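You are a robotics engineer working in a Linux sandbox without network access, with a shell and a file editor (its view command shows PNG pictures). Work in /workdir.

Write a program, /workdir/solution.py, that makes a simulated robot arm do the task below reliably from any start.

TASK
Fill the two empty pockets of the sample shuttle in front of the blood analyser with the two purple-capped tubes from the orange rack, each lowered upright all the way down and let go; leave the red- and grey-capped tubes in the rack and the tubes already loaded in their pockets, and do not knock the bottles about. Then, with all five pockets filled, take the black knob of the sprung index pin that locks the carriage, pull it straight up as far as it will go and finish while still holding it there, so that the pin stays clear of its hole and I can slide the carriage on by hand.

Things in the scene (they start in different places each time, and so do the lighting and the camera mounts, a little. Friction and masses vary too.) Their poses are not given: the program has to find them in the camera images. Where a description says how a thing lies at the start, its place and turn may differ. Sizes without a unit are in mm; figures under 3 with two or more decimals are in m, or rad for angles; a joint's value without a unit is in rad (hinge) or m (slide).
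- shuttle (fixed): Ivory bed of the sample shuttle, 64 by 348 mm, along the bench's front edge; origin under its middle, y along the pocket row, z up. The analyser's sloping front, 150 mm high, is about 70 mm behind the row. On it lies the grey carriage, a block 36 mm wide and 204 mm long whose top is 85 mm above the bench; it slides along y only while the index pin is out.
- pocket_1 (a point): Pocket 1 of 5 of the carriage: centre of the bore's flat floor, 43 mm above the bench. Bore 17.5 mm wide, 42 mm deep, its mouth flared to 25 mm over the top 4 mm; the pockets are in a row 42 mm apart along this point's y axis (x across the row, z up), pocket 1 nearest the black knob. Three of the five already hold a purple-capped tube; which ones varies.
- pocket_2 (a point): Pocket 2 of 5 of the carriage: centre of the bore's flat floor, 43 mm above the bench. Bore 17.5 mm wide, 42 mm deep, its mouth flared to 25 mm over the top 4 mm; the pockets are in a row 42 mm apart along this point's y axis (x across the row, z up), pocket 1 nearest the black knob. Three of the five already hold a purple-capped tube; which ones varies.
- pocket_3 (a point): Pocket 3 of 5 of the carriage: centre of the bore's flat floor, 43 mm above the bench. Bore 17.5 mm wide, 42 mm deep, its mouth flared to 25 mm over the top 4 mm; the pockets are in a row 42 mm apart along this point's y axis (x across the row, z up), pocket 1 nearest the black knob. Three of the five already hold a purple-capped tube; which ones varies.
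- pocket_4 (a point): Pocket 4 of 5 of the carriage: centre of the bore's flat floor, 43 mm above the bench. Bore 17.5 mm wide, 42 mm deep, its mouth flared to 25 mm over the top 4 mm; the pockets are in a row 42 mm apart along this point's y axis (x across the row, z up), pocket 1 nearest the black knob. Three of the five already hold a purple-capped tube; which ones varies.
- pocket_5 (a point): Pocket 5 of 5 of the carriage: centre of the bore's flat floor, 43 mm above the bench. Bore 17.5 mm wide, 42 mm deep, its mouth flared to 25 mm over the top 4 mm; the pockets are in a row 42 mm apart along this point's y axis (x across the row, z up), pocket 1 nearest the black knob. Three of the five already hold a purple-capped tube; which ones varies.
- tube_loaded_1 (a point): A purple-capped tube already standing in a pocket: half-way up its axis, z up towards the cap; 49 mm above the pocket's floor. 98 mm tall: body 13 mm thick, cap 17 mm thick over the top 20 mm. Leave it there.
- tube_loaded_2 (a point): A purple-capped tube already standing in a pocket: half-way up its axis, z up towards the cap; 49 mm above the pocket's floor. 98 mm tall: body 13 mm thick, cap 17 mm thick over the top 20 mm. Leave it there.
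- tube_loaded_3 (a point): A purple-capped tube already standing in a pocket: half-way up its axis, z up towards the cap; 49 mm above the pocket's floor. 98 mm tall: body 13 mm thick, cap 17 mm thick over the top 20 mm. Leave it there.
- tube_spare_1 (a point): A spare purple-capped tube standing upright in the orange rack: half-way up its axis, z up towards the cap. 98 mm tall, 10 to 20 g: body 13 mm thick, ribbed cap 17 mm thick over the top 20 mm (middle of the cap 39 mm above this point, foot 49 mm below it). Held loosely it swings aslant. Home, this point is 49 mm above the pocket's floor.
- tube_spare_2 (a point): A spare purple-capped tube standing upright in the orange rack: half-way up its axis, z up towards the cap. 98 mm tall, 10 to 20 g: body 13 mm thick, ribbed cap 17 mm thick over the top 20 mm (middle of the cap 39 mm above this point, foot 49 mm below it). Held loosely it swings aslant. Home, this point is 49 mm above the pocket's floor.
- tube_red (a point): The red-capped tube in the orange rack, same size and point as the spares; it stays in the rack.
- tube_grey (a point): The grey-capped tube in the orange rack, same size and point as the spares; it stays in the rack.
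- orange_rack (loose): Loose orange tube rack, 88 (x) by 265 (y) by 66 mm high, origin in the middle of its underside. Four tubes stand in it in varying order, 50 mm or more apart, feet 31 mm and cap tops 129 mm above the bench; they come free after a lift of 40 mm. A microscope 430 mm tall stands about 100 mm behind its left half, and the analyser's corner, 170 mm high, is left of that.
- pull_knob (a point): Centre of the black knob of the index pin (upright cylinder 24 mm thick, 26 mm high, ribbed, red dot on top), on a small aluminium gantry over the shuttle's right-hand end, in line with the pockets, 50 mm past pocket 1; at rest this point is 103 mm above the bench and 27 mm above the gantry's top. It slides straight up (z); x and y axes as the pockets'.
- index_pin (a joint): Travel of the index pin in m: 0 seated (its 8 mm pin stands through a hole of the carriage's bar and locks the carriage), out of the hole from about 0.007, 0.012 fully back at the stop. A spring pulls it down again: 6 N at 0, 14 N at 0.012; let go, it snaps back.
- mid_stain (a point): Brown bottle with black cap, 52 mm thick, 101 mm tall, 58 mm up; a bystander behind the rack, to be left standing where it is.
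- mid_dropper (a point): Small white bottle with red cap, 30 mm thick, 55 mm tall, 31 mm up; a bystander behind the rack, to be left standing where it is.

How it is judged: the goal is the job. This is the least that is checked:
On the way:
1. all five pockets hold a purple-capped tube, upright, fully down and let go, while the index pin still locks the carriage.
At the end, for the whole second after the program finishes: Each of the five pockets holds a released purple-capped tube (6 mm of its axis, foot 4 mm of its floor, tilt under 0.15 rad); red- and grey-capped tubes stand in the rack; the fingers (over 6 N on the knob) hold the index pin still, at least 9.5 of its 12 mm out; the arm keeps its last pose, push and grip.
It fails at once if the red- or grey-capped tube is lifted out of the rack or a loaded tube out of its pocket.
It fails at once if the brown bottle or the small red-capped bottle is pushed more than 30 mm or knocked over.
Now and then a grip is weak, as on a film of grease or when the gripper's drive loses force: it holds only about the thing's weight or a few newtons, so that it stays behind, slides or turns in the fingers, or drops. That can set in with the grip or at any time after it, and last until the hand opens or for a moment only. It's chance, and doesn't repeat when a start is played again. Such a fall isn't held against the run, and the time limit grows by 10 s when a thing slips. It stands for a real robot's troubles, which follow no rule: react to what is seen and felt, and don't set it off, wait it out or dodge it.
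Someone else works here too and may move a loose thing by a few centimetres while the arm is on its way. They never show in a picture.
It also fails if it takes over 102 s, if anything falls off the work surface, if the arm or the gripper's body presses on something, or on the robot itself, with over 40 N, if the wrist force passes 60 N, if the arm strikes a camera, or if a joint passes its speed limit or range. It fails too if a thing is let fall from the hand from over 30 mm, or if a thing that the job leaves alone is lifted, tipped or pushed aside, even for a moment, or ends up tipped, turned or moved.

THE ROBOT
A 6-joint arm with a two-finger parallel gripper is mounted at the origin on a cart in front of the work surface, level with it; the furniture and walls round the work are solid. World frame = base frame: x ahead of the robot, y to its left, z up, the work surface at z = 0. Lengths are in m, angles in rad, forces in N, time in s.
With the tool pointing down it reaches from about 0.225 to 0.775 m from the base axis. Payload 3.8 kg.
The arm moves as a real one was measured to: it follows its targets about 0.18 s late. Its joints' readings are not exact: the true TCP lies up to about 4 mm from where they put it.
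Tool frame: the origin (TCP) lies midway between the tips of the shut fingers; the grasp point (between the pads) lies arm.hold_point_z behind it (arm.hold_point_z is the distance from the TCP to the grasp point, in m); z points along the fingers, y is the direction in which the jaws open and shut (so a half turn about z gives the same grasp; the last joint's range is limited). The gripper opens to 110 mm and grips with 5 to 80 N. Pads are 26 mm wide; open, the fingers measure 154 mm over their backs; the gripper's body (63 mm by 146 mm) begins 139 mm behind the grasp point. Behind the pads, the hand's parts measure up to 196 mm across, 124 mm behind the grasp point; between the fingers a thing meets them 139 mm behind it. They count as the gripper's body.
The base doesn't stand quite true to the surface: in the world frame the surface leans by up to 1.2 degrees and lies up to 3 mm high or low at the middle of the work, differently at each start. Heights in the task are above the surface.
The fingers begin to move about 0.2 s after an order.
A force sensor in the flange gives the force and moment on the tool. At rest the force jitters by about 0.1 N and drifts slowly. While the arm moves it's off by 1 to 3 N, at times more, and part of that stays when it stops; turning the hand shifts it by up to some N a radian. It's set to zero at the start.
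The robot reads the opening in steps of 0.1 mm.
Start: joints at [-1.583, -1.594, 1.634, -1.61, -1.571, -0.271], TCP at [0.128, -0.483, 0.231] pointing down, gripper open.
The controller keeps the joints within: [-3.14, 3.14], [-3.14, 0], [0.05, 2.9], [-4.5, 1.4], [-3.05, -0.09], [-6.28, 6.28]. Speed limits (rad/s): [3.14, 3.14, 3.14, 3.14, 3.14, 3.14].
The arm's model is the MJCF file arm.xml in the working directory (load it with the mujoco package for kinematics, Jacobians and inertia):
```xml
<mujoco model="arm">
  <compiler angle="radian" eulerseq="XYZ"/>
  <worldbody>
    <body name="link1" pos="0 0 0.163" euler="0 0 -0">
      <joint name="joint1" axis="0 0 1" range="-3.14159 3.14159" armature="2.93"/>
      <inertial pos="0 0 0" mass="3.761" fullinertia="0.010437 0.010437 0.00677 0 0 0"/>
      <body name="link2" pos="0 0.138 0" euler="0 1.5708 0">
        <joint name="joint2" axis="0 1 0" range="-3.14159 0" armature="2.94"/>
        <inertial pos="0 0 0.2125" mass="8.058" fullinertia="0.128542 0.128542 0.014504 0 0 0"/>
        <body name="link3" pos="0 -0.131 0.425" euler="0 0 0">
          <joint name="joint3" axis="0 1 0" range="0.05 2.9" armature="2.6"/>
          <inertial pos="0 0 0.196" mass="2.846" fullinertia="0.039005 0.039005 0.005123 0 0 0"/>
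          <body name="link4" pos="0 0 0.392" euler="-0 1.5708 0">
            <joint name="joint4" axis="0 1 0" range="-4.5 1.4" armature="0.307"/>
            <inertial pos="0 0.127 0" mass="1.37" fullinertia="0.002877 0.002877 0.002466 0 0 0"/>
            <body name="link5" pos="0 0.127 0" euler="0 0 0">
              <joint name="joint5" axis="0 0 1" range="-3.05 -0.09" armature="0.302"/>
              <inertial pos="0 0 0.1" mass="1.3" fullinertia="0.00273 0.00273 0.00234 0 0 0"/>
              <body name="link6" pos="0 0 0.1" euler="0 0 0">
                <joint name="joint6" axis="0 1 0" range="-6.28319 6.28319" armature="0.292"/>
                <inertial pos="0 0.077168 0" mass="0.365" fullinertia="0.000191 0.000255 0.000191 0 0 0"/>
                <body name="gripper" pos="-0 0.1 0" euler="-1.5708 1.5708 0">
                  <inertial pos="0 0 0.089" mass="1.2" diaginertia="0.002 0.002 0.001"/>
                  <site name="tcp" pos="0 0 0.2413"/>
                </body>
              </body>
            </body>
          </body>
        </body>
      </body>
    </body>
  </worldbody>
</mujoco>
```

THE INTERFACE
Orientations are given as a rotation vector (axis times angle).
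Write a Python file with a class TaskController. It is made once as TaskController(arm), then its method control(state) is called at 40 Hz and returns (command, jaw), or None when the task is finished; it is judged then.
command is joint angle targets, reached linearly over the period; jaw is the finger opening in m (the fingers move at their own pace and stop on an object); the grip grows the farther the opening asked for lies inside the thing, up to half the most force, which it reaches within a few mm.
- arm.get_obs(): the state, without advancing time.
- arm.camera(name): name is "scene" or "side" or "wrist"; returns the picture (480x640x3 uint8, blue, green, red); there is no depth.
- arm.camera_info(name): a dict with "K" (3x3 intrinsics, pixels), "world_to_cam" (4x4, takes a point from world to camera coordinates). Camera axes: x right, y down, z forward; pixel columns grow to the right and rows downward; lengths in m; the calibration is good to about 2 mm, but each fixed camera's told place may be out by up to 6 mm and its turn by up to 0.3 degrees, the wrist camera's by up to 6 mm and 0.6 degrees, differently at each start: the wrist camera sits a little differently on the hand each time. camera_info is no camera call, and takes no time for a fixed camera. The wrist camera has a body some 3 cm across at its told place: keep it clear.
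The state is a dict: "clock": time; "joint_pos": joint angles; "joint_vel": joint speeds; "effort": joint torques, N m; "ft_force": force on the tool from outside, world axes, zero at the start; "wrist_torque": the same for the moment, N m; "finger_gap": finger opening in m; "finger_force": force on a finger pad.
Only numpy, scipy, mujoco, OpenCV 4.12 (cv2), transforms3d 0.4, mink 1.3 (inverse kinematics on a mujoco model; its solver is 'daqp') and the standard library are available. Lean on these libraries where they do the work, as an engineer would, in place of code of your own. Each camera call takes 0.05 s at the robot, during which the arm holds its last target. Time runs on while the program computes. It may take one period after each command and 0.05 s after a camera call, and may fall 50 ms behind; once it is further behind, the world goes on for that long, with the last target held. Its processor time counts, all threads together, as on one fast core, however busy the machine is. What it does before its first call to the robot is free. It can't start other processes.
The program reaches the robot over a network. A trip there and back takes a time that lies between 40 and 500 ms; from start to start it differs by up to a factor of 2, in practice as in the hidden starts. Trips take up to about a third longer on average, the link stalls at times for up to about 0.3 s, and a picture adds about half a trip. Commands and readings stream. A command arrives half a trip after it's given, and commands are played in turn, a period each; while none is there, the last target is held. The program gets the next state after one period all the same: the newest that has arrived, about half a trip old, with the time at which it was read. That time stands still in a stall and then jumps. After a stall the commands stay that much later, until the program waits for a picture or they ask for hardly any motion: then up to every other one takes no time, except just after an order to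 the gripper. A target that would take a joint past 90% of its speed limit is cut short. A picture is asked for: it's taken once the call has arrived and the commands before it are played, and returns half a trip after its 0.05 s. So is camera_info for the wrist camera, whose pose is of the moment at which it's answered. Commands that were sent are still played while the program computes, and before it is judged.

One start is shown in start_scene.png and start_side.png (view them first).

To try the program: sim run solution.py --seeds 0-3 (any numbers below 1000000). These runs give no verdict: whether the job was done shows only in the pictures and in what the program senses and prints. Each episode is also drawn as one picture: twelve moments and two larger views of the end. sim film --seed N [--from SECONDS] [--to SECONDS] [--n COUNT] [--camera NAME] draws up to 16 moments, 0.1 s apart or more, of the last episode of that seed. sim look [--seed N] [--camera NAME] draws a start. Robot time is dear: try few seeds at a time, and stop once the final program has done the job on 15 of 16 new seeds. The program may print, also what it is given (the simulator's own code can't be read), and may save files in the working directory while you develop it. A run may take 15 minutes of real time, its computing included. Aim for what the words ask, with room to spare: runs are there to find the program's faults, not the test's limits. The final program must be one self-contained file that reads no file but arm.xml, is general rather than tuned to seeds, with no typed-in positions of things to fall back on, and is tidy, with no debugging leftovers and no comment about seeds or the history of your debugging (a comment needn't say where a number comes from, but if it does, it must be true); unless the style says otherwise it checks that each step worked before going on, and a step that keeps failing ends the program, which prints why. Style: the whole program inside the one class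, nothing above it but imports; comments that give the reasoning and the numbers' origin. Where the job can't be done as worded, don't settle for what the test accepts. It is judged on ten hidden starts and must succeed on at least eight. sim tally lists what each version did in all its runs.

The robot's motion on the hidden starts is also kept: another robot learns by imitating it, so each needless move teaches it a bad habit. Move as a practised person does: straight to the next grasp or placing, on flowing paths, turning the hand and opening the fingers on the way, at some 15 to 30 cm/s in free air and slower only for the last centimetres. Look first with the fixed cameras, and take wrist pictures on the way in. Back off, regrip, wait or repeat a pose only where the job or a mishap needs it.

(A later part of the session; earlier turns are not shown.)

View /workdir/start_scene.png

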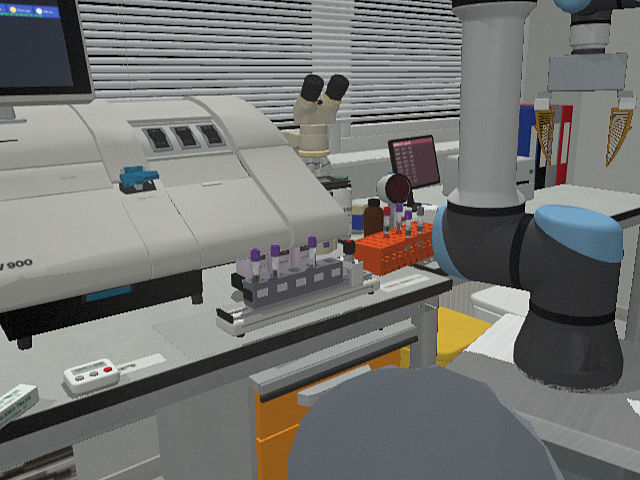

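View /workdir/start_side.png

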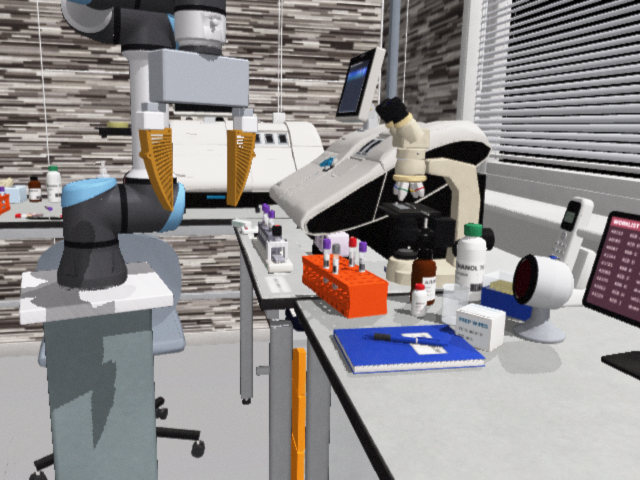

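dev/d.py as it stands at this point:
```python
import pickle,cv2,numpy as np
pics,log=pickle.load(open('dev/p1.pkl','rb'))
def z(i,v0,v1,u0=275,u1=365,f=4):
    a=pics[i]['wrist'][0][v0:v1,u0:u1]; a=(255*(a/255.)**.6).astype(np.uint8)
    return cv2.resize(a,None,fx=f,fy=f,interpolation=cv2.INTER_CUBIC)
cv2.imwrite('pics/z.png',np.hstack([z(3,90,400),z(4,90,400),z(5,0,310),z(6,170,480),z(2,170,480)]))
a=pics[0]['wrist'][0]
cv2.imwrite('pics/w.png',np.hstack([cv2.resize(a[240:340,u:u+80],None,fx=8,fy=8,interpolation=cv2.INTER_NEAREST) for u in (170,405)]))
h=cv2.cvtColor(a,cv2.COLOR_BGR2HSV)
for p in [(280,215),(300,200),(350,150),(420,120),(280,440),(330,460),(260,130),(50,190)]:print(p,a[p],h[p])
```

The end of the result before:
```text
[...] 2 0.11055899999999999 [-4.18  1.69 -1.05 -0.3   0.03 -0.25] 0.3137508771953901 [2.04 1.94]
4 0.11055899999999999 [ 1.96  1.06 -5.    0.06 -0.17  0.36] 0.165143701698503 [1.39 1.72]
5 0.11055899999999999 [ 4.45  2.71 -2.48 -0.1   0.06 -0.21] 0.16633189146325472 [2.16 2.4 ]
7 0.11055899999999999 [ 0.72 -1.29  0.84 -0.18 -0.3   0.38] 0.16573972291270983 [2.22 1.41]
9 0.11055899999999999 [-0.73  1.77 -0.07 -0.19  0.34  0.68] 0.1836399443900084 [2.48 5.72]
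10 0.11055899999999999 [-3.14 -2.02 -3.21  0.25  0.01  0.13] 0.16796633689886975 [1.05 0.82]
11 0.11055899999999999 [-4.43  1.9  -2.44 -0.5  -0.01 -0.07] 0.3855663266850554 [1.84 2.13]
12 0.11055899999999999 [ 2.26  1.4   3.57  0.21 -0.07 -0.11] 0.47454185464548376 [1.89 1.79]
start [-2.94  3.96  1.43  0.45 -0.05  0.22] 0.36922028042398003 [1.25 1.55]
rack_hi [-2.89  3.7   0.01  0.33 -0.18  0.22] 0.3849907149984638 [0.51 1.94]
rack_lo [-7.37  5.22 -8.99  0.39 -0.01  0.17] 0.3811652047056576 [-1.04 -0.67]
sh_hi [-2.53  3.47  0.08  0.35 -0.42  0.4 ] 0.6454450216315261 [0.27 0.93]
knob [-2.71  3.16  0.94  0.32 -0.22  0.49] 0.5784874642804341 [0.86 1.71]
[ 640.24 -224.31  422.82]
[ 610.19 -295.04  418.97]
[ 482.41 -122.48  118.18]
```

```bash
cd /workdir; cat > dev/g.py <<'E'
import pickle,cv2,numpy as np
np.set_printoptions(precision=0,suppress=True,linewidth=170)
ims=[]
for s in (0,2,4,5,7,9,10,11,12):
    d=pickle.load(open(f'dev/st_{s}.pkl','rb'))
    P={n:d[n][1]['K']@d[n][1]['world_to_cam'][:3] for n in ['scene','side']}
    B={}
    for n in P:
        m=cv2.inRange(cv2.cvtColor(d[n][0],cv2.COLOR_BGR2HSV),(126,70,35),(150,255,255))
        k,l,st,c=cv2.connectedComponentsWithStats(m);B[n]=sorted([c[i] for i in range(1,k) if st[i,4]>30],key=lambda c:c[0])
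    o=[]
    for a in B['scene'][3:]:
        for b in B['side'][1:]:
            X=cv2.triangulatePoints(P['scene'],P['side'],a.reshape(2,1),b.reshape(2,1))[:,0];X=X/X[3]
            h=P['scene']@X;g=P['side']@X;o.append(f"{X[:3]*1000} {h[1]/h[2]-a[1]:.1f}")
    X=cv2.triangulatePoints(P['scene'],P['side'],np.mean(B['scene'][:3],0).reshape(2,1),B['side'][0].reshape(2,1))[:,0]
    print(s,X[:3]/X[3]*1000,o)
    if s in(0,5):
        ims.append(np.hstack([cv2.resize(d['scene'][0][50:200,240:390],None,fx=4,fy=4),cv2.resize(d['side'][0][70:220,350:500],None,fx=4,fy=4)]))
cv2.imwrite('pics/z.png',np.vstack(ims))
E
python dev/g.py
```

View /workdir/pics/z.png

```text
0 [493. 151. 134.] ['[ 456. -277.  111.] 4.8', '[ 477. -305.  116.] -0.7', '[ 411. -349.  115.] -0.6', '[ 430. -377.  121.] -5.6']
2 [495. 164. 132.] ['[ 452. -304.  112.] -2.5', '[ 469. -335.  105.] -2.7', '[ 441. -325.  118.] -1.9', '[ 458. -355.  111.] -2.1']
4 [492. 120. 133.] ['[ 448. -310.  120.] 7.3', '[ 478. -354.  124.] 0.7', '[ 402. -378.  124.] 0.6', '[ 429. -421.  128.] -5.6']
5 [470.  71. 136.] ['[ 540. -350.  114.] 4.7', '[ 562. -380.  118.] 0.3', '[ 504. -400.  117.] 0.7', '[ 524. -430.  120.] -3.4']
7 [473. 137. 135.] ['[ 437. -322.  118.] 0.9', '[ 479. -392.  110.] -2.7']
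9 [481. 134. 128.] ['[ 470. -312.  116.] 4.7', '[ 497. -351.  118.] 0.0', '[ 436. -364.  118.] -0.3', '[ 460. -403.  120.] -4.7']
10 [457. -16. 137.] ['[ 481. -289.  125.] 3.2', '[ 516. -344.  120.] -0.5', '[ 465. -311.  121.] -0.6', '[ 499. -365.  117.] -4.2']
11 [497. 119. 128.] ['[ 487. -327.  123.] -0.8', '[ 508. -362.  117.] -1.6']
12 [452.  65. 130.] ['[ 472. -300.  119.] 1.5', '[ 451. -335.  126.] 0.3']
```

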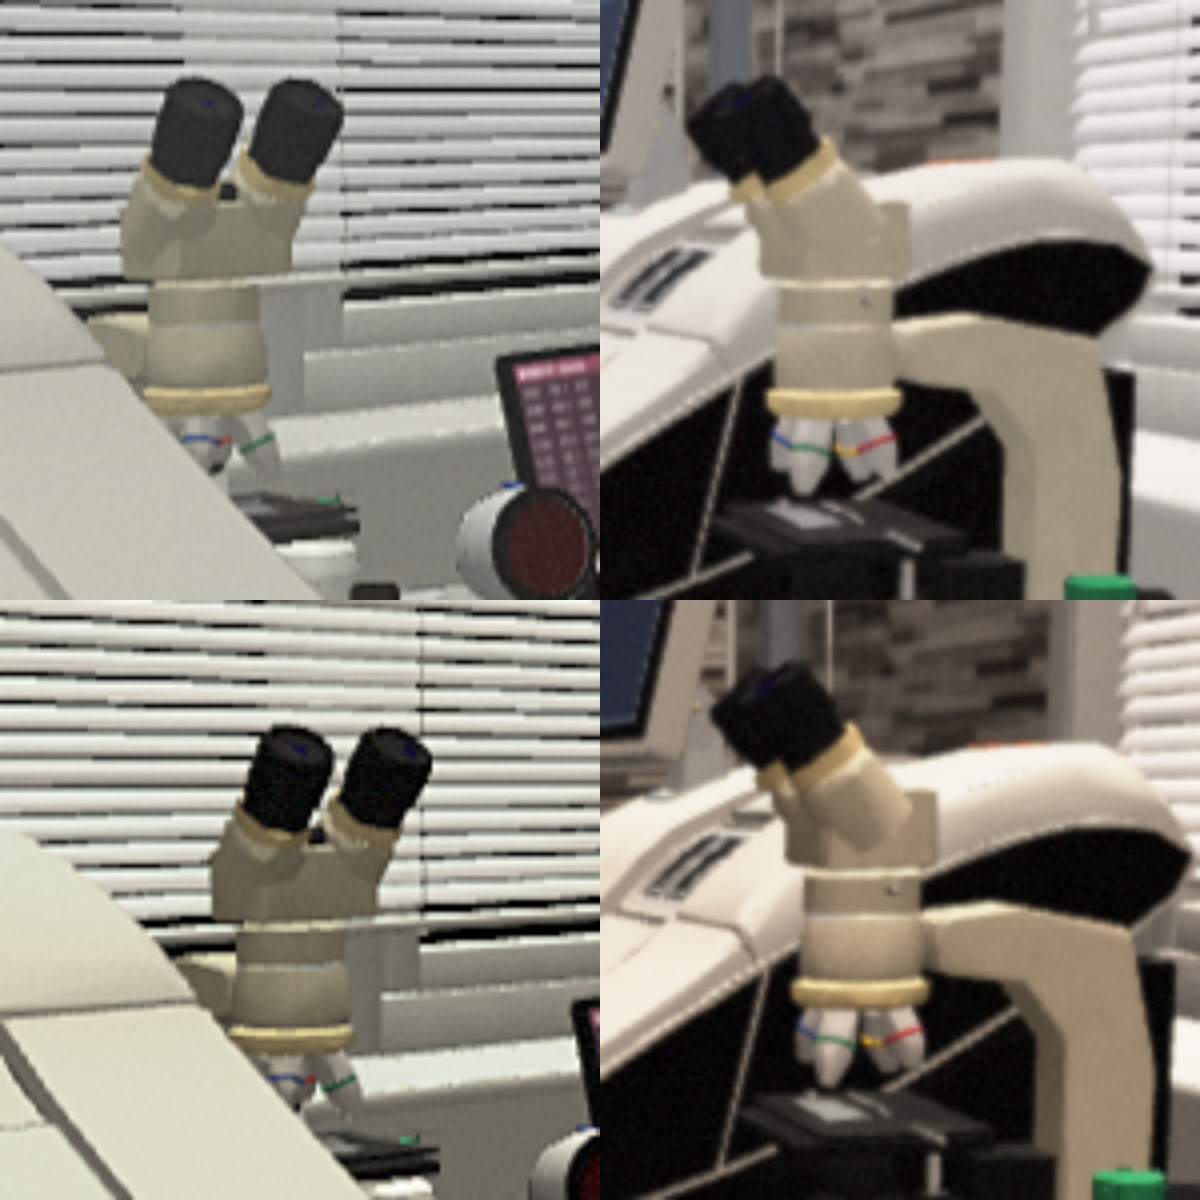

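```bash
cd /workdir; cat > solution.py <<'E'
import itertools

import cv2
import mink
import mujoco
import numpy as np
from scipy.ndimage import map_coordinates
from scipy.optimize import least_squares
from scipy.spatial.transform import Rotation


class TaskController:
    DT = 0.025
    UP = np.array([0.0, 0.0, 1.0])

    CAP_R, CAP_H, CAP_TO_FOOT = 0.0085, 0.020, 0.088
    RACK_CAP_Z = 0.119
    PITCH, KNOB_TO_FIRST = 0.042, 0.050
    FLOOR_Z, MOUTH_Z, LOADED_CAP_Z = 0.043, 0.085, 0.131
    KNOB_Z, DOT_Z = 0.103, 0.116
    FAST, NEAR, SLOW = 0.28, 0.15, 0.06
    PURPLE = ((126, 70, 30), (150, 255, 255))

    def __init__(self, arm):
        self.arm = arm
        model = mujoco.MjModel.from_xml_path("arm.xml")
        self.solver = mink.Configuration(model)
        self.reader = mink.Configuration(model)
        self.tcp_task = mink.FrameTask("tcp", "site", 1.0, 1.0)
        self.job = self.run()

    def control(self, state):
        self.state = state
        try:
            next(self.job)
        except StopIteration:
            return None
        except RuntimeError as why:
            print(f"Stopped at {state['clock']:.1f} s: {why}")
            return None
        return self.solver.q, self.jaw

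    def note(self, *a):
        pass

    # ------------------------------------------------------------------ the job
    def run(self):
        self.solver.update(self.state["joint_pos"])
        start = self.tool_pose(self.state)
        self.pos, self.rot = start[:3, 3], Rotation.from_matrix(start[:3, :3])
        self.jaw = 0.11
        self.survey()
        legs = []
        for pocket in sorted(set(range(5)) - set(self.loaded), reverse=True):
            yield from self.pick(legs)
            legs = yield from self.place(pocket)
        yield from self.pull(legs)

    def pick(self, legs):
        cap = self.spares[0]
        rot = self.rack_grasp(cap)
        hover = cap + 0.050 * self.UP
        legs = legs + [(p, self.across(), self.FAST, 0.06) for p in (self.lane(cap)[::-1] if legs else [])]
        legs += [(hover, rot, self.FAST, 0.06)]
        for _ in range(4):
            yield from self.move(legs)
            view = yield from self.look()
            seen = self.find_spares(view, cap[2])
            if not seen:
                raise RuntimeError("no spare")
            seen.sort(key=lambda c: np.linalg.norm(c - cap))
            shift = seen[0] - cap
            self.note("spares", seen, "shift", shift)
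            cap = seen[0]
            if np.linalg.norm(shift[:2]) < 0.03:
                break
            rot = self.rack_grasp(cap)
            legs = [(cap + 0.050 * self.UP, rot, self.FAST, 0.06)]
        others = seen[1:] or [c + shift for c in self.spares[1:]]
        self.spares = others
        grasp = cap - self.arm.hold_point_z * self.UP
        yield from self.move([(cap + 0.022 * self.UP, rot, self.NEAR, 0.036),
                              (grasp + 0.008 * self.UP, rot, 0.10, 0.036), (grasp, rot, self.SLOW, 0.036)])
        self.jaw = 0.0150
        yield from self.wait(0.6)
        self.note("grip", self.state["finger_gap"], self.state["finger_force"])
        self.origin = cap

    def place(self, pocket):
        rot = self.across()
        hang = self.CAP_TO_FOOT - self.arm.hold_point_z
        hover = self.on_shuttle(self.pocket_y(pocket), 0.153 + hang)
        level = lambda p: np.r_[p[:2], hover[2]]
        legs = [(self.pos + 0.04 * self.UP, self.rot, self.NEAR, self.jaw), (level(self.pos), self.rot, self.FAST, self.jaw)]
        legs += [(level(p), rot, self.FAST, self.jaw) for p in self.lane(self.origin)]
        yield from self.move(legs + [(hover, rot, self.FAST, self.jaw)])
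        view = yield from self.look()
        self.note("hold", self.state["finger_gap"], self.state["finger_force"])
        if self.state["finger_gap"] < 0.016:
            raise RuntimeError("lost")
        held = self.held_cap(view)
        self.refine_shuttle(view, pocket)
        rot = self.across()
        foot = rot.apply(held + [0, 0, self.CAP_TO_FOOT])
        at = lambda z: self.on_shuttle(self.pocket_y(pocket), z) - foot
        self.note("held", held, "shift", at(0.153) - self.pos)
        yield from self.move([(at(0.125), rot, self.NEAR, self.jaw), (at(0.095), rot, self.NEAR, self.jaw),
                              (at(0.050), rot, self.SLOW, self.jaw)])
        self.jaw = 0.0163
        yield from self.wait(0.4)
        zero = self.state["ft_force"][2]
        self.note("relaxed", self.state["finger_gap"], self.state["finger_force"])
        for _ in range(100):
            self.command(self.pos - 0.006 * self.DT * self.UP, rot)
            yield
            if self.state["ft_force"][2] - zero > 2.5:
                break
        self.note("floor", self.tool_pose(self.state)[2, 3] - at(self.FLOOR_Z)[2])
        self.jaw = 0.036
        yield from self.wait(0.2)
        return [(np.r_[self.pos[:2], self.on_shuttle(0, 0.175)[2]], rot, self.FAST, 0.036)]

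    def pull(self, legs):
        rot = self.across()
        yield from self.move(legs + [(self.on_shuttle(0, 0.170), rot, self.FAST, 0.038)])
        view = yield from self.look()
        self.picture("scene")
        self.refine_shuttle(view, None)
        grasp = self.on_shuttle(0, self.KNOB_Z - self.arm.hold_point_z + 0.002)
        self.note("knob shift", grasp - self.pos)
        yield from self.move([(grasp + 0.04 * self.UP, rot, self.NEAR, 0.038), (grasp + 0.01 * self.UP, rot, 0.1, 0.038), (grasp, rot, self.SLOW, 0.038)])
        zero = self.state["ft_force"][2]
        self.jaw = 0.016
        yield from self.wait(0.7)
        for _ in range(160):
            self.command(self.pos + 0.005 * self.DT * self.UP, rot)
            yield
            if zero - self.state["ft_force"][2] > 18:
                break
        yield from self.wait(1.0)

    # ------------------------------------------------------------------ places
    def frame(self, shuttle=None):
        """Origin and rotation of the shuttle's frame: origin on the bench under the knob, y along the row."""
        s = self.shuttle if shuttle is None else shuttle
        return s[:3], Rotation.from_euler("zyx", s[3:])

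    def on_shuttle(self, y, z, x=0.0, shuttle=None):
        origin, rot = self.frame(shuttle)
        return origin + rot.apply(np.stack(np.broadcast_arrays(x, y, z), -1))

    def pocket_y(self, pocket):
        return self.KNOB_TO_FIRST + self.PITCH * np.asarray(pocket)

    def across(self, turn=0.0):
        return Rotation.from_euler("xz", [np.pi, self.shuttle[3] + np.pi / 2 + turn])

    def rack_grasp(self, cap):
        def clearance(turn):
            rel = np.abs(self.across(turn).inv().apply(np.reshape(self.eyepieces, (-1, 3)) - cap)[:, :2])
            return np.linalg.norm(np.maximum(rel - [0.045, 0.073], 0), axis=1).min(initial=0.05)
        return self.across(max(np.radians(range(0, -91, -15)), key=clearance))

    def lane(self, point):
        origin, rot = self.frame()
        x, y, _ = rot.inv().apply(point - origin)
        limit = min((rot.inv().apply(e - origin)[0] - 0.125 for e in self.eyepieces), default=0.08)
        way = [self.on_shuttle(y + 0.01, 0.175, limit)] if x > limit + 0.01 else []
        return way + [self.on_shuttle(-0.08, 0.175)]

    # ------------------------------------------------------------------ motion
    def tool_pose(self, state):
        self.reader.update(state["joint_pos"])
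        return self.reader.get_transform_frame_to_world("tcp", "site").as_matrix()

    def command(self, pos, rot):
        self.pos, self.rot = pos, rot
        self.tcp_task.set_target(mink.SE3.from_rotation_and_translation(mink.SO3.from_matrix(rot.as_matrix()), pos))
        for _ in range(2):
            self.solver.integrate_inplace(mink.solve_ik(self.solver, [self.tcp_task], 1.0, "daqp", 1e-9), 1.0)

    def move(self, legs, blend=0.45):
        base = self.rot
        knots = np.array([np.r_[self.pos, 0, 0, 0]] + [np.r_[p, (r * base.inv()).as_rotvec()] for p, r, *_ in legs])
        step = np.diff(knots, axis=0)
        spans = np.maximum(np.linalg.norm(step[:, :3], axis=1) / [leg[2] for leg in legs],
                           np.linalg.norm(step[:, 3:], axis=1) / 1.2)
        times = np.r_[0, np.cumsum(spans + 1e-6)]
        window = np.hanning(round(blend / self.DT) + 1)
        ticks = np.arange(-blend, times[-1] + blend + self.DT, self.DT)
        path = np.array([np.convolve(np.interp(ticks, times, k), window / window.sum(), "valid") for k in knots.T]).T
        for i, point in enumerate(path[2:]):
            self.jaw = legs[min(np.searchsorted(times[1:], (i + 2) * self.DT - blend / 2), len(legs) - 1)][3]
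            self.command(point[:3], Rotation.from_rotvec(point[3:]) * base)
            yield

    def wait(self, seconds):
        for _ in range(round(seconds / self.DT)):
            yield

    # ------------------------------------------------------------------ pictures
    def picture(self, name):
        image = self.arm.camera(name)
        if name == "wrist":
            self.state = self.arm.get_obs()
            camera = self.wrist_k @ np.linalg.inv(self.tool_pose(self.state) @ self.mount)[:3]
        else:
            info = self.arm.camera_info(name)
            camera = info["K"] @ info["world_to_cam"][:3]
        return image, camera

    def look(self):
        yield from self.wait(0.2)
        return self.picture("wrist")

    @staticmethod
    def project(camera, points):
        h = np.asarray(points) @ camera[:, :3].T + camera[:, 3]
        return h[..., :2] / h[..., 2:]

    @staticmethod
    def at_height(camera, pixel, z):
        centre = -np.linalg.solve(camera[:, :3], camera[:, 3])
        ray = np.linalg.solve(camera[:, :3], np.r_[pixel, 1.0])
        return centre + ray * (z - centre[2]) / ray[2]

    def triangulate(self, cam_a, a, cam_b, b):
        h = cv2.triangulatePoints(cam_a, cam_b, a.reshape(2, 1), b.reshape(2, 1))[:, 0]
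        point = h[:3] / h[3]
        return point, np.linalg.norm(self.project(cam_a, point) - a)

    @staticmethod
    def colour(image, band):
        return cv2.inRange(cv2.cvtColor(image, cv2.COLOR_BGR2HSV), *band)

    @staticmethod
    def blobs(mask, least):
        count, _, stats, centres = cv2.connectedComponentsWithStats(mask)
        return [(centres[i], stats[i, cv2.CC_STAT_AREA]) for i in range(1, count) if stats[i, cv2.CC_STAT_AREA] >= least]

    @staticmethod
    def redness(image):
        b, g, r = cv2.split(image.astype(np.float32))
        return (r - np.maximum(g, b)) / (r + 20)

    def cap_outline(self, camera, centre):
        a = np.linspace(0, 2 * np.pi, 32, endpoint=False)
        rim = self.CAP_R * np.c_[np.cos(a), np.sin(a), 0 * a]
        points = np.r_[rim + self.UP * self.CAP_H / 2, rim - self.UP * self.CAP_H / 2] + centre
        m = cv2.moments(cv2.convexHull(self.project(camera, points).astype(np.float32)))
        return np.array([m["m10"], m["m01"]]) / m["m00"], m["m00"]

    def survey(self):
        scene, side = self.picture("scene"), self.picture("side")
        info = self.arm.camera_info("wrist")
        self.wrist_k = info["K"]
        self.mount = np.linalg.inv(self.tool_pose(self.state)) @ np.linalg.inv(info["world_to_cam"])
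        self.calibrate_wrist(self.picture("wrist")[0])
        self.read_fixed(scene, side)

    def calibrate_wrist(self, image):
        _, labels, stats, centres = cv2.connectedComponentsWithStats(self.colour(image, ((12, 110, 20), (24, 255, 255))))
        fingers = sorted(1 + np.argsort(stats[1:, cv2.CC_STAT_AREA])[-2:], key=lambda i: centres[i, 0])
        edges = []
        for finger, inward in zip(fingers, (1, -1)):
            edge = []
            for v in stats[finger, cv2.CC_STAT_TOP] + np.arange(5, 150):
                u = np.flatnonzero(labels[v] == finger)[-1 if inward > 0 else 0]
                blue = image[v, u + inward * np.arange(-3, 6), 0].astype(float)
                if blue[-1] - blue[0] > 30:
                    edge.append((u + inward * (5.5 - np.sum(blue - blue[0]) / (blue[-1] - blue[0])), v))
            edges.append(np.array(edge))

        def mount(x):
            pose = self.mount.copy()
            pose[:3, 3] += 0.004 * x[:3]
            pose[:3, :3] = Rotation.from_rotvec(0.007 * x[3:]).as_matrix() @ pose[:3, :3]
            return pose

        def misfit(x):
            camera = self.wrist_k @ np.linalg.inv(mount(x))[:3]
            errors = [x]
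            for edge, y in zip(edges, np.array([0.5, -0.5]) * self.state["finger_gap"]):
                u, v = self.project(camera, [[-0.013, y, 0], [0.013, y, 0], [0.013, y, -0.13]]).T
                errors.append((np.interp(edge[:, 1], v, u) - edge[:, 0]) / 0.5)
            return np.concatenate(errors)

        fit = least_squares(misfit, np.zeros(6), loss="soft_l1")
        self.note("mount", fit.x[:3] * 0.004, np.median(np.abs(fit.fun)))
        self.mount = mount(fit.x)

    def read_fixed(self, scene, side):
        (scene_image, scene_cam), (side_image, side_cam) = scene, side
        in_scene = [c for c, _ in self.blobs(self.colour(scene_image, self.PURPLE), 25)]
        in_side = self.blobs(self.colour(side_image, self.PURPLE), 25)
        in_scene.sort(key=lambda c: -self.at_height(scene_cam, c, self.LOADED_CAP_Z)[1])
        row_px, spare_px = np.array(in_scene[2::-1]), in_scene[3:]
        row = np.array([self.at_height(scene_cam, c, self.LOADED_CAP_Z) for c in row_px])
        on_row = [np.linalg.norm(self.at_height(side_cam, c, self.LOADED_CAP_Z) - row[1]) < 0.22 for c, _ in in_side]
        end_on = np.mean([c for (c, _), hit in zip(in_side, on_row) if hit], axis=0)
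        along = (row[2] - row[0]) / np.linalg.norm(row[2] - row[0])
        steps = np.r_[0, np.cumsum(np.round(np.linalg.norm(np.diff(row, axis=0), axis=1) / self.PITCH))].astype(int)

        def misfit(s):
            caps = self.on_shuttle(self.pocket_y(steps), self.LOADED_CAP_Z, shuttle=s)
            return np.r_[(self.project(scene_cam, caps) - row_px).ravel() / 0.4,
                         (self.project(side_cam, caps).mean(0) - end_on) / 3, s[2] / 0.004, s[4:] / 0.01]

        guess = np.r_[(row[0] - self.KNOB_TO_FIRST * along)[:2], 0, np.arctan2(-along[0], along[1]), 0, 0]
        self.shuttle = least_squares(misfit, guess, x_scale=0.01).x

        def knob_shade(first):
            patch = self.on_shuttle(-first * self.PITCH + np.linspace(-0.007, 0.007, 5)[:, None],
                                    self.KNOB_Z + np.linspace(-0.007, 0.005, 5))if False else np.array(
                [self.on_shuttle(dy - first * self.PITCH, self.KNOB_Z + dz) for dy in (-0.006, 0, 0.006) for dz in (-0.006, 0, 0.006)])
            u, v = self.project(scene_cam, patch).T
            return map_coordinates(scene_image.max(axis=2), [v, u], order=1).mean()

        shades = [knob_shade(first) for first in range(5 - steps[-1])]
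        first = int(np.argmin(shades))
        self.loaded = list(first + steps)
        self.shuttle[:3] = self.on_shuttle(-first * self.PITCH, 0.0)
        self.shuttle_guess, self.sightings = self.shuttle.copy(), []

        pairs = [(self.triangulate(scene_cam, a, side_cam, b), i, j) for i, a in enumerate(spare_px)
                 for j, (b, _) in enumerate(in_side) if not on_row[j]]
        pairs = [p for p in pairs if abs(p[0][0][2] - self.RACK_CAP_Z) < 0.025 and p[0][1] < 10]
        if not pairs:
            raise RuntimeError("no spare purple cap shows in both fixed cameras")
        couples = [c for c in itertools.combinations(pairs, 2) if c[0][1] != c[1][1] and c[0][2] != c[1][2]
                   and np.linalg.norm(c[0][0][0] - c[1][0][0]) > 0.04]
        best = min(couples, key=lambda c: c[0][0][1] + c[1][0][1], default=pairs)
        self.spares = sorted((p[0][0] for p in best), key=lambda p: p[0])
        height = (np.mean([p[2] for p in self.spares]) + self.RACK_CAP_Z) / 2
        for p in self.spares:
            p[2] = height

        dark = [self.blobs(cv2.morphologyEx((im.max(axis=2) < 75).astype(np.uint8), cv2.MORPH_OPEN, np.ones((9, 9))), 150)
                for im in (scene_image, side_image)]
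        tops = [self.triangulate(scene_cam, a, side_cam, b) for (a, _), (b, _) in itertools.product(*dark)]
        self.eyepieces = [p for p, miss in tops if miss < 8 and 0.38 < p[2] < 0.43
                          and np.linalg.norm((p - self.spares[0])[:2]) < 0.4]
        self.note("shuttle", self.shuttle, self.loaded, np.round(shades), "spares", self.spares, "eye", self.eyepieces)

    def find_spares(self, view, z):
        image, camera = view
        found = []
        for pixel, area in self.blobs(self.colour(image, self.PURPLE), 200):
            cap = self.at_height(camera, pixel, z)
            centre, expected = self.cap_outline(camera, cap)
            cap = self.at_height(camera, 2 * pixel - centre, z)
            self.note("  cap area", area / expected)
            if 0.85 < area / expected < 1.3 and np.linalg.norm(cap - self.pos) < 0.16:
                found.append(cap)
        return found

    def held_cap(self, view):
        image, camera = view
        camera = camera @ self.tool_pose(self.state)
        nominal = np.array([0, 0, -self.arm.hold_point_z])
        centre, expected = self.cap_outline(camera, nominal)
        pixel, area = min(self.blobs(self.colour(image, self.PURPLE), 200), key=lambda b: np.linalg.norm(b[0] - centre))
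        held = self.at_height(camera, self.project(camera, nominal) + pixel - centre, nominal[2])
        self.note("  held area", area / expected, held)
        held[1] = 0
        return held

    def find_mouth(self, view, pocket):
        image, camera = view
        grey = np.log(cv2.cvtColor(image, cv2.COLOR_BGR2GRAY).astype(np.float32) + 5)
        a = np.linspace(0, 2 * np.pi, 40, endpoint=False)
        grid = np.stack(np.meshgrid(*[np.arange(-6, 6.01, 0.25)] * 2), -1).reshape(-1, 1, 2)

        def ring(r, z):
            px = self.project(camera, self.on_shuttle(self.pocket_y(pocket) + r * np.sin(a), z, r * np.cos(a))) + grid
            return map_coordinates(grey, [px[..., 1], px[..., 0]], order=1)

        score = sum(np.tanh((ring(r + 0.0008, z) - ring(r - 0.0008, z)) / 0.15).mean(1)
                    for r, z in ((0.0125, self.MOUTH_Z), (0.00875, self.MOUTH_Z - 0.004)))
        best = np.argmax(score)
        self.note("  mouth", pocket, grid[best, 0], score[best])
        return self.project(camera, self.on_shuttle(self.pocket_y(pocket), self.MOUTH_Z)) + grid[best, 0], score[best]

    def refine_shuttle(self, view, pocket):
        image, camera = view

        def fit():
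            def misfit(s):
                errors = [(self.project(cam, self.on_shuttle(y, z, shuttle=s)) - px) / (0.5 if cam is camera else 1.0)
                          for cam, y, z, px in self.sightings]
                return np.r_[np.concatenate(errors), (s - np.r_[self.shuttle_guess[:4], 0, 0]) / [0.015, 0.015, 0.004, 0.04, 0.01, 0.01]]
            result = least_squares(misfit, self.shuttle, x_scale=0.01, loss="soft_l1", f_scale=2)
            self.shuttle = result.x
            self.note("  fit", self.shuttle, "res", np.round(result.fun[:-6], 1))

        for pixel, area in self.blobs((self.redness(image) > 0.4).astype(np.uint8), 80):
            if np.linalg.norm(self.at_height(camera, pixel, self.on_shuttle(0, self.DOT_Z)[2]) - self.on_shuttle(0, self.DOT_Z)) < 0.025 and pixel[1] > 14:
                self.sightings.append((camera, 0.0, self.DOT_Z, pixel))
        for pixel, area in self.blobs(self.colour(image, self.PURPLE), 200):
            for i in self.loaded:
                cap = self.on_shuttle(self.pocket_y(i), self.LOADED_CAP_Z)
                centre, expected = self.cap_outline(camera, cap)
                if np.linalg.norm(pixel - centre) < 26:
                    self.note("  loaded", i, area / expected)
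                    if 0.9 < area / expected < 1.25 and (pocket is None or i < pocket):
                        self.sightings.append((camera, self.pocket_y(i), self.LOADED_CAP_Z, pixel - centre + self.project(camera, cap)))
        fit()
        if pocket is not None:
            for i in range(pocket + 1):
                if i not in self.loaded:
                    pixel, score = self.find_mouth(view, i)
                    if score > 0.5:
                        self.sightings.append((camera, self.pocket_y(i), self.MOUTH_Z, pixel))
            fit()
E
cat > dev/wrap.py <<'E'

import pickle as _pk
_Base=TaskController
def _f(a):
    if isinstance(a,(list,tuple)): return '['+' '.join(_f(x) for x in a)+']'
    if isinstance(a,np.ndarray): return np.array2string(a,precision=4,suppress_small=True,max_line_width=250)
    if isinstance(a,(float,np.floating)): return f'{a:.4f}'
    return str(a)
class TaskController(_Base):
    def __init__(s,arm):
        super().__init__(arm); s.pics=[]; s.log=[]
    def note(s,*a): print(f"{s.state['clock']:.2f}",*map(_f,a))
    def picture(s,name):
        r=super().picture(name); s.pics.append((name,r,s.state,s.mount.copy() if hasattr(s,'mount') else None)); return r
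    def control(s,st):
        try: r=super().control(st)
        except Exception:
            import traceback; print(traceback.format_exc()); r=None
        if r is None: _pk.dump((s.pics,s.log),open('dev/last.pkl','wb'))
        else: s.log.append((st,s.pos.copy(),s.jaw,r[0].copy()))
        return r
E
cat > dev/run.sh <<'E'
cd /workdir; cat solution.py dev/wrap.py > dev/w.py
for s in "$@"; do sim run dev/w.py --seeds $s | tee dev/r_$s.txt; mv dev/last.pkl dev/r_$s.pkl; done
E
cat > dev/off.py <<'E'
import pickle,glob,sys,time
exec(open('solution.py').read()+open('dev/wrap.py').read())
for f in sorted(glob.glob('dev/st_*.pkl')):
    d=pickle.load(open(f,'rb'))
    class A:
        hold_point_z=.0189
        camera=lambda s,n:d[n][0]; camera_info=lambda s,n:d[n][1]; get_obs=lambda s:d['obs']
    c=TaskController(A());c.state=d['obs'];print(f);t=time.time();c.survey();print(time.time()-t)
E
python dev/off.py
```

```text
dev/st_0.pkl
0.82 mount [-0.003   0.0041  0.0015] 0.2508
0.82 shuttle [ 0.461   0.0171  0.0007 -0.2522 -0.002   0.0077] [0 2 4] [51.] spares [[ 0.411  -0.3491  0.1174] [ 0.477  -0.3049  0.1174]] eye [[ 0.6544 -0.2393  0.4042] [ 0.6195 -0.2885  0.4026]]
0.034790992736816406
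dev/st_10.pkl
0.70 mount [-0.0031 -0.002  -0.0032] 0.2427
0.70 shuttle [ 0.4367 -0.1086  0.0034 -0.2405 -0.0007  0.0028] [0 1 2] [ 54. 137. 200.] spares [[ 0.4651 -0.3105  0.1199] [ 0.5164 -0.3438  0.1199]] eye [[ 0.6604 -0.2293  0.408 ] [ 0.6254 -0.2789  0.4071]]
0.04399275779724121
dev/st_11.pkl
0.69 mount [-0.0044  0.0019 -0.0024] 0.2412
0.69 shuttle [ 0.4442 -0.0471 -0.0038 -0.2793  0.0002 -0.0006] [2 3 4] [110. 107.  18.] spares [[ 0.4873 -0.327   0.1196] [ 0.508  -0.3624  0.1196]] eye [[ 0.654  -0.2235  0.4085] [ 0.6193 -0.273   0.4078]]
0.043890953063964844
dev/st_12.pkl
0.51 mount [0.0023 0.0014 0.0036] 0.2328
0.51 shuttle [ 0.4235 -0.039   0.0013 -0.2863  0.     -0.0001] [0 1 3] [ 23. 137.] spares [[ 0.4513 -0.3351  0.1207] [ 0.4721 -0.2998  0.1207]] eye [[ 0.6465 -0.22    0.4119] [ 0.6133 -0.2694  0.4114]]
0.03982400894165039
dev/st_2.pkl
0.53 mount [-0.0042  0.0017 -0.001 ] 0.2163
0.53 shuttle [ 0.4483  0.0215 -0.0052 -0.3028 -0.0039  0.0123] [0 3 4] [23.] spares [[ 0.4517 -0.3045  0.1153] [ 0.4577 -0.3554  0.1153]] eye [[ 0.6563 -0.2317  0.4035] [ 0.6217 -0.2821  0.4022]]
0.030699491500854492
dev/st_4.pkl
0.53 mount [ 0.002   0.0011 -0.005 ] 0.2425
0.53 shuttle [ 0.4445 -0.0516  0.0036 -0.2845  0.001  -0.0035] [2 3 4] [138. 137.  41.] spares [[ 0.4025 -0.3779  0.1215] [ 0.4783 -0.3536  0.1215]] eye [[ 0.6651 -0.2235  0.4092] [ 0.6306 -0.2723  0.4096]]
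0.0431208610534668
dev/st_5.pkl
0.60 mount [ 0.0045  0.0027 -0.0025] 0.2228
0.60 shuttle [ 0.448  -0.0216  0.0037 -0.2887 -0.0016  0.0053] [0 1 2] [ 16.  46. 197.] spares [[ 0.5042 -0.4004  0.1181] [ 0.5622 -0.3803  0.1181]] eye [[ 0.6622 -0.2269  0.4084] [ 0.6283 -0.2769  0.4067]]
0.04650402069091797
dev/st_7.pkl
0.52 mount [ 0.0007 -0.0013  0.0008] 0.2270
0.52 shuttle [ 0.4363 -0.0227 -0.001  -0.2407 -0.0031  0.0127] [1 3 4] [114.  41.] spares [[ 0.4372 -0.3215  0.1165] [ 0.4786 -0.3923  0.1165]] eye [[ 0.6499 -0.2315  0.4052] [ 0.6148 -0.2823  0.4041]]
0.03686380386352539
dev/st_9.pkl
0.58 mount [-0.0005  0.0031  0.0016] 0.2141
0.58 shuttle [ 0.4591  0.0458 -0.002  -0.2128  0.0001 -0.0007] [0 1 2] [ 19. 114. 114.] spares [[ 0.4363 -0.3637  0.1185] [ 0.4969 -0.3513  0.1185]] eye [[ 0.6589 -0.2241  0.4031] [ 0.6253 -0.274   0.403 ]]
0.042679548263549805
```

```bash
cd /workdir; bash dev/run.sh 0
cat > dev/v.py <<'E'
import pickle,cv2,numpy as np,sys,mujoco
import matplotlib; matplotlib.use('Agg'); import matplotlib.pyplot as plt
E
python dev/v.py; ls pics
```

```text
seed 0: ran (4.26 s, 0.05 s of it while the program computed)
  peaks (forces smoothed over 0.04 s; joint_speed as a share of its limit): {'wrist_N': 1.42, 'joint_speed': 0.32}
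  printed:
    0.81 mount [-0.003   0.0041  0.0015] 0.2387
    0.81 shuttle [ 0.461   0.0171  0.0007 -0.2522 -0.002   0.0077] [0 2 4] [51.] spares [[ 0.411  -0.3491  0.1174] [ 0.477  -0.3049  0.1174]] eye [[ 0.6544 -0.2393  0.4042] [ 0.6195 -0.2885  0.4026]]
    2.89   cap area 0.8261
    Stopped at 2.6 s: no spare
seed 0 drawn, picture: /workdir/pics/film_11_0.png
1 run
film_11_0.png
film_2_0.png
look_1.png
look_10.png
look_11.png
look_12.png
look_13.png
look_14.png
look_15.png
look_16.png
look_17.png
look_18.png
look_19.png
look_2.png
look_20.png
look_21.png
look_22.png
look_23.png
look_24.png
look_25.png
look_26.png
look_27.png
look_3.png
look_4.png
look_5.png
look_6.png
look_7.png
look_8.png
look_9.png
w.png
z.png
Traceback (most recent call last):
  File "/workdir/dev/v.py", line 2, in <module>
    import matplotlib; matplotlib.use('Agg'); import matplotlib.pyplot as plt
    ^^^^^^^^^^^^^^^^^
ModuleNotFoundError: No module named 'matplotlib'
```

```bash
cd /workdir; cat > dev/v.py <<'E'
import pickle,cv2,numpy as np,sys
ims=[]
for s in sys.argv[1:]:
    pics,log=pickle.load(open(f'dev/r_{s}.pkl','rb'))
    for n,(im,cam),st,M in pics[3:]:
        a=im[40:440,200:440] if n=='wrist' else im[150:350,220:340].repeat(2,0).repeat(2,1) if n=='scene' else im[150:350,240:360].repeat(2,0).repeat(2,1)
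        a=cv2.resize((255*(a/255.)**.7).astype(np.uint8),None,fx=1.5,fy=1.5,interpolation=cv2.INTER_CUBIC)
        cv2.putText(a,f"{s} {st['clock']:.1f}",(5,20),0,.6,(0,255,255),2);ims.append(a)
while len(ims)%5 and len(ims)>5: ims.append(ims[0]*0)
cv2.imwrite('pics/z.png',np.vstack([np.hstack(ims[i:i+5]) for i in range(0,len(ims),5)]))
E
python dev/v.py 0; python - <<'E'
import pickle,cv2,numpy as np
np.set_printoptions(linewidth=250)
pics,log=pickle.load(open('dev/r_0.pkl','rb'))
im=pics[3][1][0];h=cv2.cvtColor(im,cv2.COLOR_BGR2HSV)
m=cv2.inRange(h,(126,70,30),(150,255,255));k,l,st,c=cv2.connectedComponentsWithStats(m);print(st,c)
i=1+np.argmax(st[1:,4]);x,y,w,hh,_=st[i]
print(im[y+hh//2,x-4:x+w+4].T);print(h[y+hh//2,x-4:x+w+4].T)
E
```

View /workdir/pics/z.png

```text
[[     0      0    640    480 306585]
 [   303    254     24     32    615]] [[319.51045224 239.43972797]
 [314.28943089 269.54634146]]
[[ 16  20  39  67  87 123 147 153 153 151 142 138 150 154 157 156 155 154 152 148 140 142 151 154 155 149 130  97  83  43  15  13]
 [ 77  75  63  40  34  49  60  64  64  61  57  56  62  63  65  64  64  63  62  59  57  59  63  64  64  61  52  39  48  64  65  61]
 [240 236 206 113  65  87 105 111 111 108 102  99 108 112 114 113 113 112 110 107 101 102 108 110 112 107  92  79 140 215 220 210]]
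[[  8   8   4 169 138 135 135 136 136 136 136 136 136 136 136 136 136 136 136 136 136 135 135 135 136 136 135 141 169   4   7   7]
 [238 233 207 165 155 153 151 148 148 152 153 152 150 151 149 150 150 151 151 153 151 149 149 149 150 151 153 152 168 204 238 239]
 [240 236 206 113  87 123 147 153 153 151 142 138 150 154 157 156 155 154 152 148 140 142 151 154 155 149 130  97 140 215 220 210]]
```

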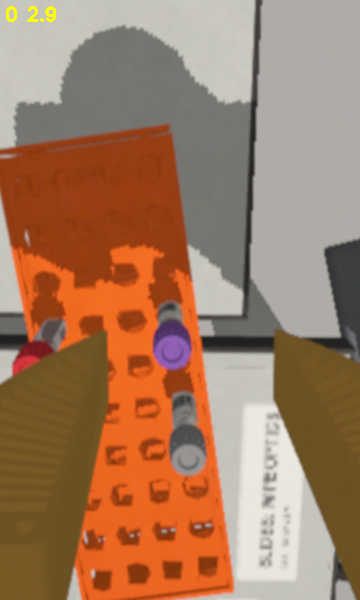

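```bash
cd /workdir; cat > dev/h.py <<'E'
exec(open('solution.py').read()+open('dev/wrap.py').read())
import pickle
np.set_printoptions(precision=2,suppress=True,linewidth=170)
d=pickle.load(open('dev/st_0.pkl','rb'))
class A:
    hold_point_z=.0189
    camera=lambda s,n:d[n][0]; camera_info=lambda s,n:d[n][1]; get_obs=lambda s:d['obs']
c=TaskController(A());c.state=d['obs'];c.survey()
pics,log=pickle.load(open('dev/p1.pkl','rb'))
def rim(image,pixel):
    b,g,_=cv2.split(image.astype(np.float32))
    a=np.linspace(0,2*np.pi,48,endpoint=False);dirs=np.c_[np.cos(a),np.sin(a)]
    r=np.arange(0,40,.25);px=pixel+dirs[:,None]*r[:,None]
    prof=map_coordinates(b-g,[px[...,1],px[...,0]],order=1)
    ins=map_coordinates(c.colour(image,c.PURPLE),[px[...,1],px[...,0]],order=0)
    out=[]
    for dd,p,m in zip(dirs,prof,ins):
        e=np.argmin(m);w=p[max(e-8,0):e+13]
        out.append(pixel+dd*(r[e-8]+.25*(np.sum(w-w[-1])/(w[0]-w[-1])-.5)))
    return np.array(out)
def hull(cam,ctr,R=.0085):
    a=np.linspace(0,2*np.pi,48,endpoint=False);rm=R*np.c_[np.cos(a),np.sin(a),0*a]
    return cv2.convexHull(c.project(cam,np.r_[rm+[0,0,.01],rm-[0,0,.01]]+ctr).astype(np.float32))
for p in pics[1:]:
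    im=p['wrist'][0];cam=c.wrist_k@np.linalg.inv(c.tool_pose(p['obs'])@c.mount)[:3];print(p['tag'])
    for px,ar in c.blobs(c.colour(im,c.PURPLE),200):
        z=.117 if 'rack' in p['tag'] else .132
        e=rim(im,px);g=c.at_height(cam,px,z)
        def res(x):
            h=hull(cam,g+x/1000);return np.array([cv2.pointPolygonTest(h,tuple(q),True) for q in e])/.3
        r=least_squares(res,np.ones(3),loss='cauchy',diff_step=.02)
        r2=least_squares(lambda x:res(np.r_[x,0]),np.ones(2),loss='cauchy',diff_step=.02)
        print('  free',g*1000+r.x,'mad',np.median(abs(r.fun))*.3,' fixed z',g[:2]*1000+r2.x,np.median(r2.fun)*.3)
    for px,ar in c.blobs((c.redness(im)>.4).astype(np.uint8),80):
        X=c.at_height(cam,px,.117)
        if np.linalg.norm(X[:2]-c.shuttle[:2])<.03:print('  dot',X*1000,ar)
    if 'rack' not in p['tag']:
      for k in(1,3):
        px,s=c.find_mouth((im,cam),k);print('  mouth',c.at_height(cam,px,.086)*1000,s)
E
python dev/h.py
```

```text
0.82 mount [-0.003   0.0041  0.0015] 0.2508
0.82 shuttle [ 0.461   0.0171  0.0007 -0.2522 -0.002   0.0077] [0 2 4] [51.] spares [[ 0.411  -0.3491  0.1174] [ 0.477  -0.3049  0.1174]] eye [[ 0.6544 -0.2393  0.4042] [ 0.6195 -0.2885  0.4026]]
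rack_hi
  free [ 419.92 -336.7    98.47] mad 0.09130961172690756  fixed z [ 419.14 -341.18] 0.5852330833365301
rack_lo
  free [ 419.5  -337.26  104.23] mad 0.16002485649148068  fixed z [ 418.76 -341.01] 0.46296272997053883
sh_hi
  free [476.39  78.3  112.11] mad 0.16775410808946714  fixed z [476.24  76.09] 0.31792849046864485
  free [498.19 165.21 113.38] mad 0.09875927427741793  fixed z [496.95 158.69] 0.46606408839080143
  free [520.05 253.1  113.68] mad 0.1915029552300274  fixed z [517.85 242.48] 0.24507808851410995
  dot [464.05  27.02 117.  ] 209
0.82   mouth 1 [5. 6.] 0.7038
  mouth [480.6  112.31  86.  ] 0.70375764
0.82   mouth 3 [1.25 6.  ] 0.7196
  mouth [505.15 193.72  86.  ] 0.7196326
sh_lo
  free [475.86  77.98 116.71] mad 0.19671801859788388  fixed z [475.85  75.99] 0.31762529233395753
  free [497.56 164.61 119.61] mad 0.3639072921921601  fixed z [496.73 158.18] 0.680412755010245
  free [519.97 255.04 115.76] mad 0.7773652718316005  fixed z [517.52 241.54] 1.0278897450006246
  dot [463.56  26.86 117.  ] 308
0.82   mouth 1 [3.75 6.  ] 0.4063
  mouth [482.1 111.   86. ] 0.40627494
0.82   mouth 3 [1.75 6.  ] 0.3537
  mouth [504.73 192.98  86.  ] 0.3536918
sh_5
  free [474.07  74.31 122.59] mad 0.1516908546226878  fixed z [474.5   75.19] 0.401822603809935
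  free [495.29 159.25 120.49] mad 0.1824343797384166  fixed z [495.22 157.64] 0.5043937853627323
0.82   mouth 1 [-5.75  6.  ] 0.5028
  mouth [488.86 108.61  86.  ] 0.50275576
0.82   mouth 3 [-2.25  2.25] 0.3850
  mouth [506.89 188.42  86.  ] 0.38500533
knob
  free [478.37  82.7  120.39] mad 0.17783428926648667  fixed z [477.23  77.05] 0.2777892052955193
  free [500.21 170.22 120.18] mad 0.3843429967528435  fixed z [498.22 160.76] 0.07540113846078077
  dot [464.82  27.38 117.  ] 307
0.82   mouth 1 [ 1.25 -6.  ] 0.7499
  mouth [481.63 100.94  86.  ] 0.7499026
0.82   mouth 3 [2. 6.] 1.1578
  mouth [504.71 193.81  86.  ] 1.1578324
```

```bash
cd /workdir; sed -n '1,/^def hull/p' dev/h.py | head -n -1 > dev/i.py; cat >> dev/i.py <<'E'
def hull(cam,ctr,R,H,ch):
    a=np.linspace(0,2*np.pi,48,endpoint=False);rm=np.c_[np.cos(a),np.sin(a),0*a]
    return c.project(cam,np.r_[rm*(R-ch)+[0,0,.01],rm*R+[0,0,.01-ch],rm*R+[0,0,.01-H]]+ctr)
def sd(pts,e):
    a=np.linspace(0,2*np.pi,90,endpoint=False);n=np.c_[np.cos(a),np.sin(a)].T
    return (e@n-(pts@n).max(0)).max(1)
c.shuttle=np.array([.464,.027,.002,-.25,0,0]);O=[];Dt=[];V=[]
for p in pics[3:]:
    im=p['wrist'][0];cam=c.wrist_k@np.linalg.inv(c.tool_pose(p['obs'])@c.mount)[:3];V.append((im,cam))
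    for px,ar in c.blobs(c.colour(im,c.PURPLE),200):
        g=c.at_height(cam,px,.135);k=int(round((g[1]-.076)/.041));O.append((cam,k,rim(im,px),p['tag']))
    for px,ar in c.blobs((c.redness(im)>.4).astype(np.uint8),80):
        if np.linalg.norm(c.at_height(cam,px,.117)[:2]-c.shuttle[:2])<.03:Dt.append((cam,px))
def res(x):
    return np.concatenate([sd(hull(cam,c.on_shuttle(c.pocket_y(k),.131,shuttle=x[:6]),*x[6:9]),e)/.4 for cam,k,e,_ in O]+[(c.project(cam,c.on_shuttle(0,.116,shuttle=x[:6]))-px)/.1 for cam,px in Dt]+[x[4:6]/.02])
for ch in (None,0):
  r=least_squares(lambda x:res(x if ch is None else np.r_[x[:8],0]),np.r_[c.shuttle,.0083,.02,.001],loss='cauchy',x_scale=.001)
  print(r.x*1000,np.median(abs(r.fun))*.4,r.fun[-8:-2]*.1);c.shuttle=r.x[:6];sh=r.x[6:].copy()
  if ch==0:sh[2]=0
  for cam,k,e,t in O:
    g=c.on_shuttle(c.pocket_y(k),.131)
    f=least_squares(lambda x:sd(hull(cam,g+x/1000,*sh),e)/.3,np.zeros(3),loss='cauchy')
    f2=least_squares(lambda x:sd(hull(cam,g+np.r_[x,0]/1000,*sh),e)/.3,np.zeros(2),loss='cauchy')
    print(t,k,f.x,f2.x,np.median(abs(f.fun))*.3)
  for p in pics[1:3]:
    im=p['wrist'][0];cam=c.wrist_k@np.linalg.inv(c.tool_pose(p['obs'])@c.mount)[:3]
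    for px,ar in c.blobs(c.colour(im,c.PURPLE),200):
        g=c.at_height(cam,px,.119);e=rim(im,px)
        print(g*1000+least_squares(lambda x:sd(hull(cam,g+x/1000,*sh),e)/.3,np.zeros(3),loss='cauchy').x)
for v in V:
    for k in(1,3):c.find_mouth(v,k)
E
python dev/i.py
```

```text
0.82 mount [-0.003   0.0041  0.0015] 0.2508
0.82 shuttle [ 0.461   0.0171  0.0007 -0.2522 -0.002   0.0077] [0 2 4] [51.] spares [[ 0.411  -0.3491  0.1174] [ 0.477  -0.3049  0.1174]] eye [[ 0.6544 -0.2393  0.4042] [ 0.6195 -0.2885  0.4026]]
[ 464.97   28.59    3.3  -245.05   -8.13   15.5     8.04   19.59    1.21] 0.4948215561834388 [ 0.01 -0.3  -0.63  0.06  1.04  0.  ]
sh_hi 0 [ 0.09  0.3  -1.94] [0.07 0.03] 0.16625051730366638
sh_hi 2 [ 0.24  0.53 -1.37] [0.14 0.01] 0.11198484220913942
sh_hi 4 [ 0.24  0.87 -1.04] [0.1  0.23] 0.16245412406206583
sh_lo 0 [-0.4   0.11 -1.92] [-0.4  -0.31] 0.19653579075619731
sh_lo 2 [-0.39 -0.79  1.87] [-0.28  0.13] 0.33823263359460043
sh_lo 4 [-0.13  0.55 -0.75] [-0.22 -0.04] 0.7554614467996998
sh_5 0 [-0.92  1.14  4.09] [-1.17  0.62] 0.1471091110035303
sh_5 2 [-1.28 -0.2   0.8 ] [-1.27 -0.03] 0.1706681238722978
knob 0 [ 0.53 -1.48  2.47] [ 0.81 -0.18] 0.14807716111431546
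knob 2 [ 0.44 -2.13  2.21] [ 0.83 -0.26] 0.3100899786960554
[ 418.79 -342.14  119.35]
[ 418.4  -342.63  120.59]
[ 464.75   28.6     2.16 -245.04   -6.39   15.63    8.03   18.42    1.  ] 0.5013304033651877 [ 0.01 -0.3  -0.64  0.06  1.02 -0.56]
sh_hi 0 [ 0.09  0.28 -1.84] [0.07 0.02] 0.16590195470999447
sh_hi 2 [ 0.23  0.51 -1.35] [0.13 0.  ] 0.11121183124029699
sh_hi 4 [ 0.25  0.92 -1.11] [0.1  0.24] 0.17051657491114727
sh_lo 0 [-0.41  0.08 -1.82] [-0.41 -0.31] 0.19683821368577625
sh_lo 2 [-0.39 -0.74  1.76] [-0.29  0.12] 0.3393189796573495
sh_lo 4 [-0.11  0.74 -0.97] [-0.22 -0.03] 0.7576233057303626
sh_5 0 [-0.91  1.15  4.15] [-1.17  0.62] 0.1479972817491273
sh_5 2 [-1.28 -0.22  0.89] [-1.27 -0.03] 0.17201616609720283
knob 0 [ 0.53 -1.45  2.38] [ 0.81 -0.2 ] 0.15057947209169242
knob 2 [ 0.46 -1.99  2.04] [ 0.83 -0.27] 0.32832514500628923
[ 418.79 -342.16  118.23]
[ 418.4  -342.64  119.44]
0.82   mouth 1 [0.  0.5] 1.9026
0.82   mouth 3 [0.   1.25] 1.8117
0.82   mouth 1 [0.75 0.5 ] 1.8441
0.82   mouth 3 [0.75 0.25] 0.8831
0.82   mouth 1 [2.5 0. ] 0.9597
0.82   mouth 3 [2.   0.25] 1.7300
0.82   mouth 1 [-1.    1.25] 1.4051
0.82   mouth 3 [ 0.75 -6.  ] 1.0929
```

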